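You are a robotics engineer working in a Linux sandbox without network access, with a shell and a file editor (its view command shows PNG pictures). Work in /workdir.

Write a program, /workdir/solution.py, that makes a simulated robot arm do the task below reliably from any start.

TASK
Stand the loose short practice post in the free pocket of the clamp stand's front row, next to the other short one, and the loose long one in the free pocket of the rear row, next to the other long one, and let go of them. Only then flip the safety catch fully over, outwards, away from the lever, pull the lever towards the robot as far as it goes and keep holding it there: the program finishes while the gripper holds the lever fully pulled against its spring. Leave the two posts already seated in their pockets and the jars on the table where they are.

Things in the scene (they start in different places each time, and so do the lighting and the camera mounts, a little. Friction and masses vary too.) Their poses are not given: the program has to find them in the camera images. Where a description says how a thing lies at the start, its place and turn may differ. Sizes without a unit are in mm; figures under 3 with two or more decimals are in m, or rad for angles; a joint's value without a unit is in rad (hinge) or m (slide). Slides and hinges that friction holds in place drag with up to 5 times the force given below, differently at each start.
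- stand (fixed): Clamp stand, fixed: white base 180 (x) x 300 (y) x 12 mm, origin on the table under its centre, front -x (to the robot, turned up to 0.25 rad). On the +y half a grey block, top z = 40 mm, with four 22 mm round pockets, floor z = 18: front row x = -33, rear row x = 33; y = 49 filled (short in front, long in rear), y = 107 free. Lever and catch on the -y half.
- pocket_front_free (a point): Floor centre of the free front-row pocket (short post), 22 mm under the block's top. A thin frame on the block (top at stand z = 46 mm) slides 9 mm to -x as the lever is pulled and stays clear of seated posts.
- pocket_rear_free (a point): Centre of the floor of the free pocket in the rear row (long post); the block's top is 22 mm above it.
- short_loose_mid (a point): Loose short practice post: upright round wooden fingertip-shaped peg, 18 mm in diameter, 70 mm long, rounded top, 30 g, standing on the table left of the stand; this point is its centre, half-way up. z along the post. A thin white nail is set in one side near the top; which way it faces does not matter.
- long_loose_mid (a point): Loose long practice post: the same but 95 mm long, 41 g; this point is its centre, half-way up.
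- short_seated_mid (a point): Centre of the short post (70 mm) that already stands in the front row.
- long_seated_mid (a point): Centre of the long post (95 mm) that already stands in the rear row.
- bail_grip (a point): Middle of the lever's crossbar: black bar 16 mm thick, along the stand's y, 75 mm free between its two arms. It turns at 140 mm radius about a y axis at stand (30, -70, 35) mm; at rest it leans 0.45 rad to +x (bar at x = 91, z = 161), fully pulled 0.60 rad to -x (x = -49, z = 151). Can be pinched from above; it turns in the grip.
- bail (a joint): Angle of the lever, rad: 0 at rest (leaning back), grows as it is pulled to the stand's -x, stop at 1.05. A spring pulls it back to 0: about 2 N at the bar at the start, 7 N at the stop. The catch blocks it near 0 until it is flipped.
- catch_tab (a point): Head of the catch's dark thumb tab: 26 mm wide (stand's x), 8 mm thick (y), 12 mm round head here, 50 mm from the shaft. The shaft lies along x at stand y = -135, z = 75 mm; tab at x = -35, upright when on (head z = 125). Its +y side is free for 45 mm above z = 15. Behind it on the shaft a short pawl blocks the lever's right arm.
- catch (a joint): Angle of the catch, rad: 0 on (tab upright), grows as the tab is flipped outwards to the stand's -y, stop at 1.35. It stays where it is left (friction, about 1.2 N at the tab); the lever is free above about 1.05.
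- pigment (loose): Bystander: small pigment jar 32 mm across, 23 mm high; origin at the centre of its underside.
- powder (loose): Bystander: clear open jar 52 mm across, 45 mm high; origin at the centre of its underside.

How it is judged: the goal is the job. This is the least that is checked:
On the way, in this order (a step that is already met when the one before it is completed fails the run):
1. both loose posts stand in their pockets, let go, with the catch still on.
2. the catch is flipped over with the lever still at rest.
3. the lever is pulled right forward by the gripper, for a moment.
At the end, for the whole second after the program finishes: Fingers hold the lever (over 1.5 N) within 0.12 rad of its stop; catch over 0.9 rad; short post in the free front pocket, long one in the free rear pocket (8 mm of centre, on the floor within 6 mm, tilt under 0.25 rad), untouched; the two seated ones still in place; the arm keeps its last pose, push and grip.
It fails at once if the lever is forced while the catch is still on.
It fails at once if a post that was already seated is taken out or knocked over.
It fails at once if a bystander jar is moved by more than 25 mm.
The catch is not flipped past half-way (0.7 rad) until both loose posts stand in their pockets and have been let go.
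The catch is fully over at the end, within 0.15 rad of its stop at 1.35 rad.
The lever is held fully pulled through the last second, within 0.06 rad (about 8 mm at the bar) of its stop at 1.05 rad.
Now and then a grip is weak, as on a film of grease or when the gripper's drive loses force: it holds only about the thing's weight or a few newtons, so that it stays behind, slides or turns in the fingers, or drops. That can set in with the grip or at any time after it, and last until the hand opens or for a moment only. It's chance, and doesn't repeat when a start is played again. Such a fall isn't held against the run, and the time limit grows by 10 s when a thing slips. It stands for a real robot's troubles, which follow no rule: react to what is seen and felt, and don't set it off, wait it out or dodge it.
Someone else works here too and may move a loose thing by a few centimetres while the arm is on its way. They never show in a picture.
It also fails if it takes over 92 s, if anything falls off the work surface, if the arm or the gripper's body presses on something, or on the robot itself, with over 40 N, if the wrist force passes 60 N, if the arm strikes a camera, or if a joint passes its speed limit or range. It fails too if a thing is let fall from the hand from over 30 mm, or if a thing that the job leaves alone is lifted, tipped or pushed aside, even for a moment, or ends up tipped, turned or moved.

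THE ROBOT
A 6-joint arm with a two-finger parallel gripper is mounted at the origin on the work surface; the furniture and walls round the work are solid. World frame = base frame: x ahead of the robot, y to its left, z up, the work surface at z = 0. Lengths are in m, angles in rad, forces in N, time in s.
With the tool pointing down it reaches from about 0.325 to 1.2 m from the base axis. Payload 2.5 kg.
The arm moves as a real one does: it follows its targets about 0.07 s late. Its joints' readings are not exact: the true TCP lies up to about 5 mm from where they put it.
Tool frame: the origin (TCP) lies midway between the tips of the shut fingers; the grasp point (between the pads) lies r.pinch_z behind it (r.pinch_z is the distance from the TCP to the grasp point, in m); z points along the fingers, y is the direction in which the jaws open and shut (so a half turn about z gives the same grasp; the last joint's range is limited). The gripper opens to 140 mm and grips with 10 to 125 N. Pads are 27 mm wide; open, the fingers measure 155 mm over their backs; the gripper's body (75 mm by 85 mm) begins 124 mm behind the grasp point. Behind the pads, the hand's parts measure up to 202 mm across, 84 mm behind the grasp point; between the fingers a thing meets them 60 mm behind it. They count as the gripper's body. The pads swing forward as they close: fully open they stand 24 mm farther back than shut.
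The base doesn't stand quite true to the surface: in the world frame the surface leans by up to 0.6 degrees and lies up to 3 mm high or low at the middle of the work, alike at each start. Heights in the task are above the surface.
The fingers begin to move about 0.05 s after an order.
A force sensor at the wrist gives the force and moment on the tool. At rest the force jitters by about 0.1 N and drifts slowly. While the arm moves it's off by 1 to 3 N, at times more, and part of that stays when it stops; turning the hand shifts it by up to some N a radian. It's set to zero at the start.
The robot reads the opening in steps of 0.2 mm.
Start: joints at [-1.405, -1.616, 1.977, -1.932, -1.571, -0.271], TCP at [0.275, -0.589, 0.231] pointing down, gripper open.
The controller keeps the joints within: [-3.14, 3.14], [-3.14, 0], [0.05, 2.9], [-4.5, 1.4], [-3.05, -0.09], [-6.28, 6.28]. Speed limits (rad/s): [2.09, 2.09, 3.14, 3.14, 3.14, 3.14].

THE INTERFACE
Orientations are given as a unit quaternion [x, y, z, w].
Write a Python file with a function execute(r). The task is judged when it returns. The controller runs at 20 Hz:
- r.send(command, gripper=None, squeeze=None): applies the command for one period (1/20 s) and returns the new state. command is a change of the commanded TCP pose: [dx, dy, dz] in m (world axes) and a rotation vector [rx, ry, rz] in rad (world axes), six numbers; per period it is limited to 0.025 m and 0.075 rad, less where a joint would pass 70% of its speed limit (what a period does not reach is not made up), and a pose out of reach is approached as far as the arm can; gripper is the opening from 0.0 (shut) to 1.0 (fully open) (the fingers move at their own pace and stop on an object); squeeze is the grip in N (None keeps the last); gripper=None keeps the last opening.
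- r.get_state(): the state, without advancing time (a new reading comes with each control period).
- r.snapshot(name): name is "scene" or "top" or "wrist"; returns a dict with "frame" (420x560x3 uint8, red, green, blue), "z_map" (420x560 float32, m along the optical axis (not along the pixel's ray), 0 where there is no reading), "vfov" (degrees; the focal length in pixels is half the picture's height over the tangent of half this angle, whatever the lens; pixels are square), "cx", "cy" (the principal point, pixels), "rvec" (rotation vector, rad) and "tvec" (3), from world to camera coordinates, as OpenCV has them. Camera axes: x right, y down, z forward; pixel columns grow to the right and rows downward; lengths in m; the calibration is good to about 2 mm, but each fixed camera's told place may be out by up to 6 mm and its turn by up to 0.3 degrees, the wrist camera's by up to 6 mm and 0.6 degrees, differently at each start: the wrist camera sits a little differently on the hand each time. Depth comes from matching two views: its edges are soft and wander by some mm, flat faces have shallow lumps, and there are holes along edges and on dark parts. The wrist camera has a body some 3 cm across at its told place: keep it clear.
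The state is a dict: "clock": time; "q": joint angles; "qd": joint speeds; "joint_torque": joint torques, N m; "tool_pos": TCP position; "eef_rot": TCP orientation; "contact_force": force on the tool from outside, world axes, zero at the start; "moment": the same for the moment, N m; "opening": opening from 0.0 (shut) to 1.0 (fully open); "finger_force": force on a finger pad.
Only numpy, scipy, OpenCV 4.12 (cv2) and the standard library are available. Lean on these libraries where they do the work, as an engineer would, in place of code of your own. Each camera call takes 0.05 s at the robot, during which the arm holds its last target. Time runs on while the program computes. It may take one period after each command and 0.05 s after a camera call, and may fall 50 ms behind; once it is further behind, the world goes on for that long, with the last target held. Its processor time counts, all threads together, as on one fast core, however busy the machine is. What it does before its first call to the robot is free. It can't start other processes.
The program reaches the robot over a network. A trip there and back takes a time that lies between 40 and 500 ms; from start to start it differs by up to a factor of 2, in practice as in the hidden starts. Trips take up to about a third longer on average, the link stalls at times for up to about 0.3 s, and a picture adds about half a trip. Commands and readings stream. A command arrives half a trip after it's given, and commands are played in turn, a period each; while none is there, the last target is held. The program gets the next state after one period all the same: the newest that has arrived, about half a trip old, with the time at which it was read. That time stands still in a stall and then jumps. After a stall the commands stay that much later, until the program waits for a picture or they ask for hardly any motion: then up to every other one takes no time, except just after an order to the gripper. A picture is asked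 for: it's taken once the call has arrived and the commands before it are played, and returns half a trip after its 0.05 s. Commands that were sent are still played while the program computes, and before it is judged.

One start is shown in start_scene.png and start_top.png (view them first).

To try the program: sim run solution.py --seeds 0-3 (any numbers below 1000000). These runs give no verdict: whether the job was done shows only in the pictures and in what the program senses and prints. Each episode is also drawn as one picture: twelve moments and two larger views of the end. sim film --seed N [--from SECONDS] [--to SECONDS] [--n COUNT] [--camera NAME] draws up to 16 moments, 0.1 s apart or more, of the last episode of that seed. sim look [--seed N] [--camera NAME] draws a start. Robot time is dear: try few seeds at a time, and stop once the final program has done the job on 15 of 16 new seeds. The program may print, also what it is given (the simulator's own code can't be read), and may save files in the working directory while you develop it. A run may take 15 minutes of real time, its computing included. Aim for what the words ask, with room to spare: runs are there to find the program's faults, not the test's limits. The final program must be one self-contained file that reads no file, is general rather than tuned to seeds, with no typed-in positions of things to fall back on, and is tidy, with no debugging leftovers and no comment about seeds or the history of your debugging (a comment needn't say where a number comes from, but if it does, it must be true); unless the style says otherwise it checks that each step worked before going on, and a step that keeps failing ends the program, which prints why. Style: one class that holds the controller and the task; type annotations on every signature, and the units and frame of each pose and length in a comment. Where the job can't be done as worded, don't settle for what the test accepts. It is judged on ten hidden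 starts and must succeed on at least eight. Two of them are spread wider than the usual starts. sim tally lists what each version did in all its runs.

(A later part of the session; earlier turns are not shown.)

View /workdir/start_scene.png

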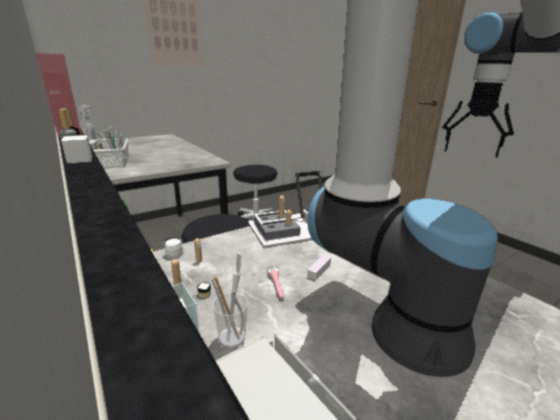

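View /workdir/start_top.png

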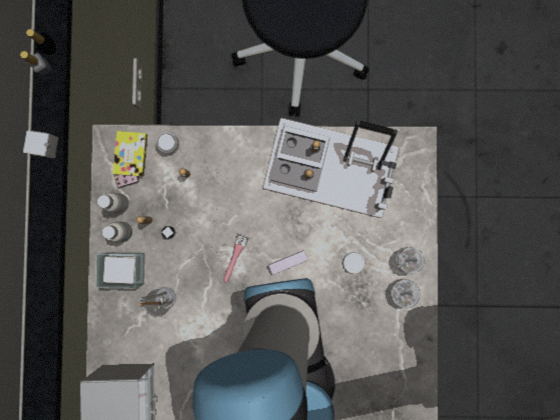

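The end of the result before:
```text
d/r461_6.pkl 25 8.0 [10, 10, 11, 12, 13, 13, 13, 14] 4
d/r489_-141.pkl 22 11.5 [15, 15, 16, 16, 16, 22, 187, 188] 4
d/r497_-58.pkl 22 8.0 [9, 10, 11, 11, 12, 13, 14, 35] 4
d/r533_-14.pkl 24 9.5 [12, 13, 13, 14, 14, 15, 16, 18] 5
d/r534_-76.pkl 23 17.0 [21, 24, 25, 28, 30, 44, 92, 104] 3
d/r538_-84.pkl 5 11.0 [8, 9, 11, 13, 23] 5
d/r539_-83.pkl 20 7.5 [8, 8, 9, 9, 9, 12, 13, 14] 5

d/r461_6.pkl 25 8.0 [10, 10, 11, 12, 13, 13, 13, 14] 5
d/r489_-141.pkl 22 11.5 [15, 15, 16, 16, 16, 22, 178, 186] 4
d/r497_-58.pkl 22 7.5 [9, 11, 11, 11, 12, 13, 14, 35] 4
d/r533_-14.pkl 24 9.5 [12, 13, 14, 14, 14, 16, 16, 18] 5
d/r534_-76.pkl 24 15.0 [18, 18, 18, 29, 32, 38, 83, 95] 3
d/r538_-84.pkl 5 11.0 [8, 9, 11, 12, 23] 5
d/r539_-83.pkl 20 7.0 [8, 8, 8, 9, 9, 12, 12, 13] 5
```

```bash
cd /workdir; cat > inject2.py <<'E'

Dev0=Dev
class Dev(Dev0):
    n=0;lever=False
    def _insert(s):
        s.n+=1;off=s.stand[:3,:3]@([.0048,0,0] if s.n==1 else [0,.0048,0] if s.n==2 else [0,0,0]);s.stand[:3,3]+=off
        r=super()._insert();s.stand[:3,3]-=off;return r
    def _pull_lever(s): s.lever=True;super()._pull_lever()
    def _step(s,pose,gap=None,squeeze=None):
        if s.lever and .012<s._gap()<.017 and s.state['finger_force']>10 and s._to_stand(pose[:3])[0]<0.0: s.lever=False;gap=.03;s._say('INJECT LEVER')
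        super()._step(pose,gap,squeeze)
E
cat solution.py devtail.py inject2.py > miss.py; sim run miss.py --seeds 14-15 | grep -v 'refine\|tip\|grasp'; awk 'length>120{print FILENAME": "FNR": "length}' solution.py; sed -n 1,350p solution.py
```

```text
seed 14: ran (84.99 s, 2.52 s of it while the program computed)
  peaks (forces smoothed over 0.04 s; joint_speed as a share of its limit): {'wrist_N': 24.77, 'joint_speed': 0.58}
  printed:
    [  5.5 s] mount [-2.21 -3.2  -0.94 -0.3   3.31  2.78] stand [532.38 -69.11   5.77] 0.170
    [  7.1 s]   look#4 0.095 [-62.62 395.48  -1.18] [ 0. -0.  1.] c10 | 0.07 [-34.67 356.9   -1.1 ] [ 0. -0.  1.] c10
    [  8.7 s]   look#5 0.095 [-62.64 395.38  -1.91] [ 0. -0.  1.] c13 | 0.07 [-34.48 356.62  -1.88] [ 0. -0.  1.] c11
    [ 10.4 s]   track#6 gap 46.0 [-0.45 -0.14  0.59] [ 0.02  0.   -1.  ] c5
    [ 11.5 s]   track#7 gap 17.0 [-0.42  0.32  0.66] [ 0.01  0.   -1.  ] c3
    [ 14.0 s]   track#8 gap 17.0 [-0.68  0.3   0.9 ] [ 0.02  0.   -1.  ] c4
    [ 14.6 s]   track#9 gap 17.0 [-0.77  0.27  0.94] [ 0.02  0.   -1.  ] c4
    [ 15.9 s]   creep True 4/11 left 6.4 gap 17.0 [ 1.7  1.4  1.6  1.5 15. ]
    [ 17.1 s]   look#10 0.07 [-170.29  113.55    6.63] [0.97 0.24 0.03] c13
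    [ 19.1 s]   look#11 0.07 [-170.58  112.43    5.35] [0.97 0.25 0.03] c9
    [ 21.7 s]   track#12 gap 46.0 [0.1  0.18 0.02] [ 0.89  0.   -0.46] c6
    [ 22.8 s]   track#13 gap 16.1 [0.62 0.31 0.68] [ 0.88 -0.   -0.47] c6
    [ 22.8 s]   setdown (array([ 0.4 , -0.08,  0.01]), np.float64(1.0471975511965976))
    [ 27.0 s]   track#14 gap 16.1 [0.07 0.32 0.38] [ 0.89 -0.   -0.46] c6
    [ 28.7 s]   creep True 20/24 left 2.3 gap 16.1 [-0.  -0.3 -0.2 -0.2 -0.3 -0.1 -0.2 11.4]
    [ 29.9 s]   look#15 0.095 [-63.18 391.5    0.18] [ 0.   -0.04  1.  ] c19 | 0.07 [-132.32   12.42   -1.97] [-0.01 -0.04  1.  ] c7
    [ 32.5 s]   look#16 0.07 [-131.07   13.4    -1.87] [ 0. -0.  1.] c13
    [ 34.1 s]   track#17 gap 46.0 [-0.78  0.15  0.67] [ 0.01  0.   -1.  ] c4
    [ 35.3 s]   track#18 gap 17.0 [-0.7   0.27  0.49] [ 0.01  0.01 -1.  ] c4
    [ 37.9 s]   track#19 gap 17.0 [-0.77  0.28  0.75] [ 0.01  0.   -1.  ] c3
    [ 38.5 s]   track#20 gap 17.0 [-0.85  0.15  0.41] [ 0.01  0.   -1.  ] c4
    [ 39.6 s]   creep True 15/15 left 0.0 gap 17.0 [-0.6 -0.4 -0.3 -0.5 -0.6 -0.4  3.   9.7]
    [ 39.6 s] the post met the pocket's rim
    [ 40.4 s]   track#21 gap 17.0 [-0.8   0.24  0.54] [ 0.01  0.   -1.  ] c4
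    [ 41.5 s]   creep True 15/16 left 0.6 gap 17.0 [-0.3 -0.6 -0.7 -0.9 -0.6 -0.6 -0.8  7.7]
    [ 41.5 s] the post met the pocket's rim
    [ 42.2 s]   track#22 gap 17.0 [-0.75  0.22  0.54] [ 0.01  0.   -1.  ] c3
    [ 43.3 s]   creep True 15/16 left 0.6 gap 17.0 [-0.2 -0.3 -0.6 -0.5 -0.5 -0.4 -0.6  7.4]
    [ 43.4 s] the post met the pocket's rim
    [ 44.0 s]   track#23 gap 17.0 [-0.66  0.25  0.38] [ 0.01  0.   -1.  ] c3
    [ 45.1 s]   creep True 14/15 left 0.6 gap 17.0 [-0.3 -0.3 -0.4 -0.3 -0.1  0.  -0.1  9.3]
    [ 45.1 s] the post met the pocket's rim
    [ 45.9 s]   track#24 gap 17.0 [-0.7   0.29  0.48] [ 0.01  0.   -1.  ] c3
    [ 49.3 s]   look#25 0.07 [-33.13 109.05  16.22] [0. 0. 1.] c9
    [ 49.3 s] short post seated
    [ 51.0 s]   look#26 0.095 [-63.04 395.63  -1.47] [ 0. -0.  1.] c9
    [ 52.1 s]   look#27 0.095 [-62.7  395.52  -1.78] [ 0. -0.  1.] c11
    [ 54.0 s]   track#28 gap 46.0 [-0.39 -0.07  0.86] [ 0.01  0.   -1.  ] c4
    [ 55.2 s]   track#29 gap 17.1 [-0.41  0.28  0.7 ] [ 0.01  0.   -1.  ] c4
    [ 57.9 s]   track#30 gap 17.1 [-0.54  0.12  0.62] [ 0.    0.01 -1.  ] c3
    [ 58.5 s]   track#31 gap 17.1 [-0.76  0.18  1.02] [ 0.01  0.   -1.  ] c2
    [ 62.1 s]   look#32 0.095 [ 32.95 107.36  16.6 ] [ 0.01 -0.    1.  ] c6 | 0.07 [-32.77 110.21  16.45] [ 0. -0.  1.] c6
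    [ 62.1 s] long post seated
    [ 63.1 s]   look#33 0.095 [ 32.44 106.15  16.84] [ 0. -0.  1.] c7 | 0.07 [-33.88 109.21  17.09] [ 0.02 -0.    1.  ] c6
    [ 69.4 s]   creep True 50/50 left 0.0 gap 0.0 [ 5.6  5.7  6.   5.6  6.3  8.8 11.  13.2]
    [ 70.7 s] catch seen at 1.39 rad
    [ 75.5 s] INJECT LEVER
    [ 75.7 s] the lever is not held at its stop; taking a new grip
    [ 83.2 s]   creep True 26/54 left 11.8 gap 14.1 [10.3 10.4 10.3 10.2 10.4 13.4 15.  16.8]
    [ 83.7 s] lever held at its stop
    end {15: 28, 28: 22, 39: 15, 41: 14, 43: 13, 45: 17, 69: 17, 74: 15, 75: 15, 80: 15, 81: 14, 82: 14, 83: 21} [14.5  -3.53 14.98] 33.93700906075537 0.014112
    /workdir/d/r533_-66.pkl
seed 15: ran (55.88 s, 0.98 s of it while the program computed)
  peaks (forces smoothed over 0.04 s; joint_speed as a share of its limit): {'wrist_N': 18.71, 'joint_speed': 0.44}
  printed:
    [  6.1 s] mount [ 4.31 -0.15  3.48  6.51  3.89  0.35] stand [524.55 -18.6    2.19] -0.223
    [  7.5 s]   look#4 0.07 [-110.88  200.11   -1.43] [ 0.01 -0.    1.  ] c17 | 0.095 [-239.96  304.94   -0.69] [ 0.01 -0.    1.  ] c12
    [  8.8 s]   look#5 0.07 [-110.51  200.37   -1.17] [ 0.01 -0.    1.  ] c12
    [ 10.4 s]   track#6 gap 46.0 [-0.28 -0.12  0.92] [ 0.02  0.   -1.  ] c3
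    [ 11.5 s]   track#7 gap 17.0 [-0.1   0.01  0.63] [ 0.02  0.01 -1.  ] c5
    [ 13.1 s]   track#8 gap 17.0 [-0.18  0.07  0.95] [ 0.02  0.01 -1.  ] c3
    [ 13.7 s]   track#9 gap 17.0 [-0.52  0.09  1.27] [ 0.02  0.   -1.  ] c5
    [ 14.6 s]   creep True 13/16 left 1.7 gap 17.1 [ 0.3 -0.   0.1  0.  -0.   0.1 -0.   8.8]
    [ 14.7 s] the post met the pocket's rim
    [ 15.3 s]   track#10 gap 17.0 [-0.23  0.03  0.8 ] [ 0.02  0.01 -1.  ] c5
    [ 16.3 s]   creep True 13/16 left 1.7 gap 17.1 [ 0.1  0.2  0.1  0.1  0.1 -0.1  0.7 12.7]
    [ 16.4 s] the post met the pocket's rim
    [ 17.1 s]   track#11 gap 17.0 [-0.31  0.05  0.79] [ 0.02  0.   -1.  ] c4
    [ 20.6 s]   look#12 0.07 [-32.79 107.76  16.92] [ 0.04 -0.02  1.  ] c11
    [ 20.6 s] short post seated
    [ 22.3 s]   look#13 0.095 [-240.68  304.2    -1.5 ] [ 0.01 -0.    1.  ] c24
    [ 23.5 s]   look#14 0.095 [-240.43  304.57   -1.9 ] [ 0.01 -0.    1.  ] c17
    [ 25.2 s]   track#15 gap 46.0 [-0.19 -0.11  0.45] [ 0.02  0.   -1.  ] c5
    [ 26.5 s]   track#16 gap 17.5 [0.23 0.17 0.31] [ 0.01  0.   -1.  ] c6
    [ 29.3 s]   track#17 gap 17.5 [-0.13  0.23  1.95] [ 0.01  0.01 -1.  ] c4
    [ 29.9 s]   track#18 gap 17.5 [-0.39  0.1   2.61] [ 0.02  0.   -1.  ] c3
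    [ 33.4 s]   look#19 0.095 [ 32.39 109.14  17.59] [ 0.02 -0.03  1.  ] c10 | 0.07 [-33.36 107.61  17.45] [ 0.04 -0.01  1.  ] c8
    [ 33.4 s] long post seated
    [ 34.4 s]   look#20 0.07 [-33.23 107.88  16.8 ] [ 0.05 -0.03  1.  ] c15 | 0.095 [ 33.59 107.68  17.76] [ 0.01 -0.    1.  ] c7
    [ 39.9 s]   creep True 30/50 left 4.0 gap 0.0 [ 4.9  4.9  4.7  4.8  4.9  5.9  8.9 11.5]
    [ 41.1 s] catch seen at 1.37 rad
    [ 46.2 s] INJECT LEVER
    [ 46.4 s] the lever is not held at its stop; taking a new grip
    [ 54.1 s]   creep True 29/54 left 10.5 gap 14.3 [11.2 10.8 10.9 10.6 10.2 12.8 15.1 16. ]
    [ 54.5 s] lever held at its stop
    end {14: 17, 16: 18, 39: 14, 45: 14, 46: 13, 51: 14, 53: 13, 54: 19} [14.74 -3.49 12.05] 34.26109850406647 0.01428
    /workdir/d/r526_-16.pkl
seed 14 drawn, picture: /workdir/pics/film_29_14.png
seed 15 drawn, picture: /workdir/pics/film_29_15.png
2 run
solution.py: 657: 121
solution.py: 820: 123
solution.py: 854: 121
solution.py: 876: 122
"""Seat two practice posts in the clamp stand, flip its catch, then pull and hold its lever.

Units are m, rad, N and s. Frames: world (robot base), tool (TCP), stand (on the table under its centre), camera.
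A "pose" is [x, y, z, yaw, pitch]: the TCP in the world frame (m), then the turn of the downward tool about world z
and its lean about the jaw axis (rad). A "post" has a foot (centre of its underside, m), a unit axis towards its top
and a length (m). A "view" is a picture together with its camera's pose and its points in the world frame.
"""
from types import SimpleNamespace
from typing import Any, Callable, Iterator, Optional, Sequence

import cv2
import numpy as np
from scipy import ndimage
from scipy.optimize import least_squares
from scipy.spatial.transform import Rotation

Array = np.ndarray
Post = SimpleNamespace
View = SimpleNamespace


class ClampStandJob:
    """Controller, perception and task."""

    # Robot
    PERIOD = 0.05                                # s
    SPEED, TURN_RATE = 0.32, 1.3                 # m/s, rad/s
    STROKE = 0.140                               # m, full opening
    PAD_HALF_WIDTH, PAD_THICKNESS = 0.0135, 0.007  # m, along tool x and tool y
    WRIST_BACK, WRIST_LINK, WRIST_SIDE = 0.36, 0.12, 0.174  # m: TCP to joint 5, on to joint 4, off the arm's plane
    HAND_DEPTH = 0.25                            # m, along the wrist camera's axis, to just past the fingertips
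    POST_SQUEEZE, BAR_SQUEEZE = 13.0, 30.0       # N; a post that is jammed slides before the wrist is overloaded
    TOUCH = 5.0                                  # N, rise in force that counts as contact

    # Posts (m)
    RADIUS, SHORT, LONG = 0.009, 0.070, 0.095
    OVERLAP = {SHORT: 0.036, LONG: 0.046}        # how far below the top the fingertips reach
    PICK_GAP, RELEASE_GAP = 0.046, 0.036         # jaw openings

    # Stand (m, stand frame; joint stops in rad)
    BASE_HALF, BASE_TOP = (0.090, 0.150), 0.012
    BLOCK_HALF, BLOCK_Y, BLOCK_TOP = (0.066, 0.058), 0.078, 0.040
    RIM_RADIUS = 0.0125                          # outer edge of a pocket's chamfer
    FREE_POCKET = {SHORT: np.array([-0.033, 0.107, 0.018]), LONG: np.array([0.033, 0.107, 0.018])}
    FULL_POCKET = {SHORT: np.array([-0.033, 0.049, 0.018]), LONG: np.array([0.033, 0.049, 0.018])}
    CATCH_SHAFT, CATCH_STOP = np.array([-0.035, -0.135, 0.075]), 1.35
    TAB_PUSH_RADIUS, TAB_HALF_THICKNESS = 0.040, 0.004
    LEVER_PIVOT, LEVER_RADIUS, LEVER_LEAN, LEVER_STOP = np.array([0.030, -0.070, 0.035]), 0.140, 0.45, 1.05
    BAR_THICKNESS = 0.016

    # Height map (m, world frame)
    MAP_CORNER, MAP_CELL, MAP_SHAPE = np.array([-0.1, -0.8]), 0.004, (300, 400)
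    MAP_VOID = -0.2                              # height given to places off the table
    AMPLE = 0.025                                # clearance beyond which more is of no use
    UP = np.array([0.0, 0.0, 1.0])

    def __init__(self, robot: Any) -> None:
        self.robot = robot
        self.state = robot.get_state()
        self.fresh = True                        # whether the last period brought a new reading
        self._adopt_reading()
        x_axis = self.sent_turn.apply([1.0, 0.0, 0.0])
        self.pose = np.r_[self.sent_place, np.arctan2(x_axis[1], x_axis[0]), 0.0]  # commanded pose
        self.home = self.pose.copy()
        self.mount_error = np.zeros(6)           # wrist camera: shift (m) and rotation vector (rad), camera frame
        self.stand = np.eye(4)                   # stand frame -> world frame (m)
        self.heights = np.full(self.MAP_SHAPE, self.MAP_VOID)  # world z (m) of whatever is in each cell
        self.posts: dict[float, Post] = {}       # loose posts as last known, by length, world frame
        self.held: Optional[Post] = None         # the post in the hand, tool frame
        self.wood_spots: list[Array] = []        # where the top camera saw wood (m, world frame)

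    # ---------------------------------------------------------------- task

    def run(self) -> None:
        """Do the whole job; raises RuntimeError when a step keeps failing."""
        self._survey()
        self._calibrate()
        pending = [self.SHORT, self.LONG]
        for _ in range(3):
            for length in pending:
                self._seat_post(length)
            pending = self._unseated_posts()
            if not pending:
                break
        else:
            raise RuntimeError("the posts could not both be brought into their pockets")
        self._flip_catch()
        self._pull_lever()

    def _say(self, text: str) -> None:
        print(f"[{self.state['clock']:5.1f} s] {text}")

    def _survey(self) -> None:
        """Get the obstacles, the stand's rough pose and likely posts from the top camera."""
        view = self._view("top")
        self._update_heights(view, view.valid & (np.linalg.norm(view.points[..., :2], axis=2) > 0.3))
        self.stand = self._match_stand(view, np.array([0.6, 0.0]), 0.5, 0.005, np.arange(-0.5, 0.51, 0.05))
        self.wood_spots = self._find_wood_spots(view)
        self._mark_mechanism()

    def _calibrate(self) -> None:
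        """Find the stand and the wrist camera's mounting error from two views a quarter turn apart."""
        views, corners_seen = [], []
        corners = np.array([[x, y, self.BLOCK_TOP] for x in (-0.1, 0.1) for y in (0.0, 0.2)])  # m, stand frame
        rough_block = self._from_stand([0.0, self.BLOCK_Y, 0.0])
        self._step(self.pose, gap=0.0)
        for place, turn in (([0.0, 0.135, 0.16], -np.pi / 2), ([-0.045, 0.09, 0.17], 0.0)):  # stand frame
            self._travel(self._stand_pose(place, turn))
            view = self._view("wrist")
            yaws = self._stand_yaw() + np.arange(-0.24, 0.25, 0.02)
            self.stand = self._match_stand(view, self.stand[:2, 3], 0.23, 0.002, yaws)
            if not self._refine_stand(view):
                raise RuntimeError("the stand's edges are not where its height profile puts them")
            views.append(view)
            corners_seen.append((self._from_stand(corners) - view.eye) @ view.turn)  # m, camera frame
        sightings = [self._finger_sighting(view) for view in views]

        def in_world(error: Array) -> list[Array]:
            mount = Rotation.from_rotvec(error[3:])
            return [(mount.apply(seen) + error[:3]) @ v.turn.T + v.eye for v, seen in zip(views, corners_seen)]

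        def misfit(error: Array) -> Array:
            first, second = in_world(error)
            terms = [(first - second).ravel() / 0.0008, error[:3] / 0.0035, error[3:] / 0.006]
            for seen in sightings:
                tip = Rotation.from_rotvec(-error[3:]).apply(seen.tip - error[:3])
                off = np.r_[(tip[:2] - seen.ray * tip[2]) / 0.0004, (tip - seen.face) @ seen.normal / 0.0007]
                terms.append(np.sign(off) * np.sqrt(4 * np.log1p(off ** 2 / 4)))  # a false sighting counts for little
            return np.concatenate(terms)

        self.mount_error = least_squares(misfit, np.zeros(6), x_scale=0.005).x
        if np.linalg.norm(self.mount_error[:3]) > 0.013:
            raise RuntimeError("the wrist camera's calibration is implausible")
        self.stand[:3, 3] += (in_world(self.mount_error)[1] - self._from_stand(corners)).mean(axis=0)
        shift = self._from_stand([0.0, self.BLOCK_Y, 0.0]) - rough_block  # the top camera's error (m, world frame)
        self.heights = ndimage.shift(self.heights, shift[:2] / self.MAP_CELL, order=0, mode="nearest") + shift[2]
        self._refine_stand(self._view("wrist"))

    def _seat_post(self, length: float) -> None:
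        """Work on the post of this length (m) until it is seen standing, let go, in its pocket, or can't be got at."""
        name = "short" if length == self.SHORT else "long"
        for _ in range(8):
            post = self._locate(length)
            if post is None:
                self._say(f"the {name} post is nowhere to be seen; leaving it for now")
                return
            if self._is_seated(post):
                self._say(f"{name} post seated")
                return
            if self._plan_grasp(post) is None:
                self._say(f"no room for the hand at the {name} post; leaving it for now")
                return
            if not self._pick(post):
                self._say(f"{name} post not picked up")
            elif not (self._insert() if abs(self._upright_pitch()) < 0.35 else self._put_on_table()):
                self._say(f"{name} post lost on the way")
                self._give_up_hold()
        raise RuntimeError(f"the {name} post could not be seated")

    def _is_seated(self, post: Post) -> bool:
        off = self._to_stand(post.foot) - self.FREE_POCKET[post.length]  # m, stand frame
        return bool(np.linalg.norm(off[:2]) < 0.008 and abs(off[2]) < 0.008 and post.axis[2] > np.cos(0.25))

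    def _unseated_posts(self) -> list[float]:
        """Lengths (m) of the posts that are not seen in their pockets."""
        self._travel(self._stand_pose([-0.04, 0.09, 0.16]))
        seen = self._look()
        return [length for length in self.FREE_POCKET if length not in seen or not self._is_seated(seen[length])]

    def _locate(self, length: float) -> Optional[Post]:
        """Find a loose post (length in m) with the wrist camera; world frame."""
        for pose in self._vantage_poses(length):
            self._travel(pose)
            post = self._look().get(length)
            if post is not None:
                return post
        return None

    def _vantage_poses(self, length: float) -> Iterator[Array]:
        """Poses from which to look for a post (length in m), the most promising first."""
        def above(spot: Array, height: float) -> Array:  # m, world frame
            place = spot[:2] - [0.02, 0.0]  # so that the fingers don't hide the spot
            pose = np.r_[place * max(1.0, 0.36 / np.linalg.norm(place)), self.stand[2, 3] + height, 0.0, 0.0]
            while self._clearance(pose[None], self.PICK_GAP, self.heights)[0] < 0.02:
                pose = self._raised(pose, 0.02)
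            return pose

        if length in self.posts:
            foot = self.posts[length].foot
            if np.linalg.norm(foot[:2] - self.pose[:2]) < 0.05:
                yield self.pose
            else:
                yield above(foot, 0.17)
            yield above(foot - [0.06, 0.0, 0.0], 0.26)
            self.wood_spots = self._find_wood_spots(self._view("top"))
        for spot in self.wood_spots[:3]:
            yield above(spot, 0.17)
        yield above(self._from_stand([-self.BASE_HALF[0], 2 * self.BASE_HALF[1], 0.0]), 0.26)  # left of the stand
        yield self.home  # out of the top camera's way
        for spot in self._find_wood_spots(self._view("top"))[:4]:
            yield above(spot, 0.20)

    def _pick(self, post: Post) -> bool:
        """Grasp a post (world frame), lift it a little and see that it came along."""
        length = post.length
        for _ in range(4):
            plan = self._plan_grasp(post)
            if plan is None:
                return False
            grasp, share, gap = plan
            self._step(self.pose, gap=gap)
            self._travel(self._backed_off(grasp, self.OVERLAP[length] + 0.022))
            before, post = post, self._look().get(length)
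            if post is None:
                return False
            if np.linalg.norm(post.foot - before.foot) < 0.008 and post.axis @ before.axis > 0.98:
                break
        else:
            return False
        grasp = self._grasp_pose(post, *grasp[3:], share)
        self._move(self._backed_off(grasp, self.OVERLAP[length] + 0.012))
        self._settle()
        start = self.pose.copy()
        if self._press(self._backed_off(grasp, 0.002 if post.axis[2] > 0.9 else 0.016), 0.06):
            self._move(start)
            return False
        self._press(grasp, 0.012)  # beside a fallen post the fingertips may touch down
        self._settle()
        there = self._track_post(self._view("wrist"), post)
        if there is None or self._axis_distance(there, self._middle(post)) > 0.006:
            self._move(start)
            return False
        if abs(self._grip(0.0, self.POST_SQUEEZE) - 2 * self.RADIUS) < 0.005:
            turn = self._turn(self.pose).inv()
            self.held = Post(foot=turn.apply(post.foot - self.pose[:3]), axis=turn.apply(post.axis), length=length)
            gripped, foot = self.pose.copy(), self.held.foot
            self._move(self._raised(gripped, 0.012), 0.06)
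            if self._check_hold() and np.linalg.norm(self.held.foot - foot) < 0.007:
                self.heights = self._heights_without(post)
                return True
            self._press(gripped, 0.02)
        self.held = None
        self._grip(gap)
        self._move(start)
        return False

    def _insert(self) -> bool:
        """Carry the held post to its pocket, lower it to the floor and let go. False if it left the hand."""
        pocket = self.FREE_POCKET[self.held.length]
        depth = self.BLOCK_TOP - pocket[2]

        def over_floor(nudge: Sequence[float], height: float) -> Array:  # foot's offset, m, stand frame
            return self._placing_pose(self._from_stand(pocket + [*nudge, height]), self._stand_yaw())

        if not (self._travel(over_floor((0, 0), depth + 0.03)) and self._check_hold()):
            return False
        for nudge in 0.0025 * np.array([(0, 0), (1, 0), (-1, 0), (0, 1), (0, -1)]):
            if abs(self._upright_pitch()) > 0.35:
                break
            self._move(over_floor(nudge, depth + 0.008), 0.15)
            if not self._check_hold():
                return False
            self._move(over_floor(nudge, depth + 0.005))
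            self._settle()
            if not self._press(over_floor(nudge, depth - 0.004), 0.012):
                if not self._press(over_floor(nudge, 0.008), 0.02):
                    self._press(over_floor(nudge, 0.0015), 0.01)
                self._release()
                return True
            self._say("the post met the pocket's rim")
            self._move(over_floor(nudge, depth + 0.008), 0.1)
        return self._put_on_table()

    def _put_on_table(self) -> bool:
        """Put the held post on a clear spot, upright if possible, to be grasped anew. False if it left the hand."""
        for lying in (False, True):
            plan = self._plan_set_down(lying)
            if plan is not None:
                break
        else:
            raise RuntimeError("there is no clear spot on which to put the post down")

        def over_spot(height: float) -> Array:  # m, above the table
            return self._placing_pose(plan[0] + height * self.UP, plan[1], lying)

        if not (self._travel(over_spot(0.03)) and self._check_hold()):
            return False
        self._move(over_spot(0.008), 0.1)
        self._settle()
        self._press(over_spot(-0.006), 0.012, self.TOUCH / 2)
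        self._release()
        return True

    def _release(self) -> None:
        """Open the fingers and draw them off the post along its axis."""
        post = self._held_in_world()
        self.posts[post.length], self.held = post, None
        self._grip(self.RELEASE_GAP)
        self._move(self._raised(self.pose, post.foot[2] + post.length + 0.03 - self.pose[2]), 0.15)

    def _give_up_hold(self) -> None:
        """Note where the post left the hand, so that the search starts there."""
        self.posts[self.held.length], self.held = self._held_in_world(), None
        self._grip(self.PICK_GAP)

    def _flip_catch(self) -> None:
        """Push the tab over with the edge of the shut fingertips until it meets its stop."""
        def pushing(angle: float) -> Array:  # pose for a catch angle (rad)
            along = np.array([0.0, -np.sin(angle), np.cos(angle)])
            behind = np.array([0.0, np.cos(angle), np.sin(angle)])
            edge = self.CATCH_SHAFT + self.TAB_PUSH_RADIUS * along + self.TAB_HALF_THICKNESS * behind
            return self._stand_pose(edge + [0.0, self.PAD_THICKNESS, 0.0])

        self._step(self.pose, gap=0.0, squeeze=self.BAR_SQUEEZE)
        self._travel(self._raised(pushing(-0.3), 0.05))
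        self._refine_stand(self._view("wrist"))
        for attempt in range(3):
            self._move(pushing(-0.3), 0.15)
            for share in self._profile(1.3):
                self._step(pushing(-0.3 + share * (self.CATCH_STOP + 0.2)))
            angles = np.arange(self.CATCH_STOP - 0.1, self.CATCH_STOP + 0.15, 0.005)
            self._creep([pushing(angle) for angle in angles], self.UP, self.TOUCH * (1 + attempt))
            self._move(self._raised(self.pose, 0.05))
            self._move(self._raised(pushing(-0.3), 0.05))
            self._settle()
            angle = self._catch_angle(self._view("wrist"))
            self._say(f"catch seen at {angle:.2f} rad")
            if angle > self.CATCH_STOP - 0.12:
                return
        raise RuntimeError("the catch does not go fully over")

    def _pull_lever(self) -> None:
        """Pinch the crossbar, lead it along its arc up to the stop and stay there."""
        def holding(angle: float) -> Array:  # pose for a lever angle (rad)
            lean = self.LEVER_LEAN - angle
            bar = self.LEVER_PIVOT + self.LEVER_RADIUS * np.array([np.sin(lean), 0.0, np.cos(lean)])
            return self._stand_pose(bar - self.robot.pinch_z * self.UP, -np.pi / 2)

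        def bar_lost() -> bool:
            return abs(self._gap() - self.BAR_THICKNESS) > 0.005

        def swing(start: float, end: float, duration: float, abort: Callable[[], bool]) -> float:  # rad, rad, s
            for angle in start + (end - start) * self._profile(duration):
                self._step(holding(angle))
                if abort():
                    break
            return angle

        lean = self.LEVER_STOP - self.LEVER_LEAN
        back = self.stand[:3, :3] @ [np.cos(lean), 0.0, np.sin(lean)]  # the way the stop pushes, world frame
```

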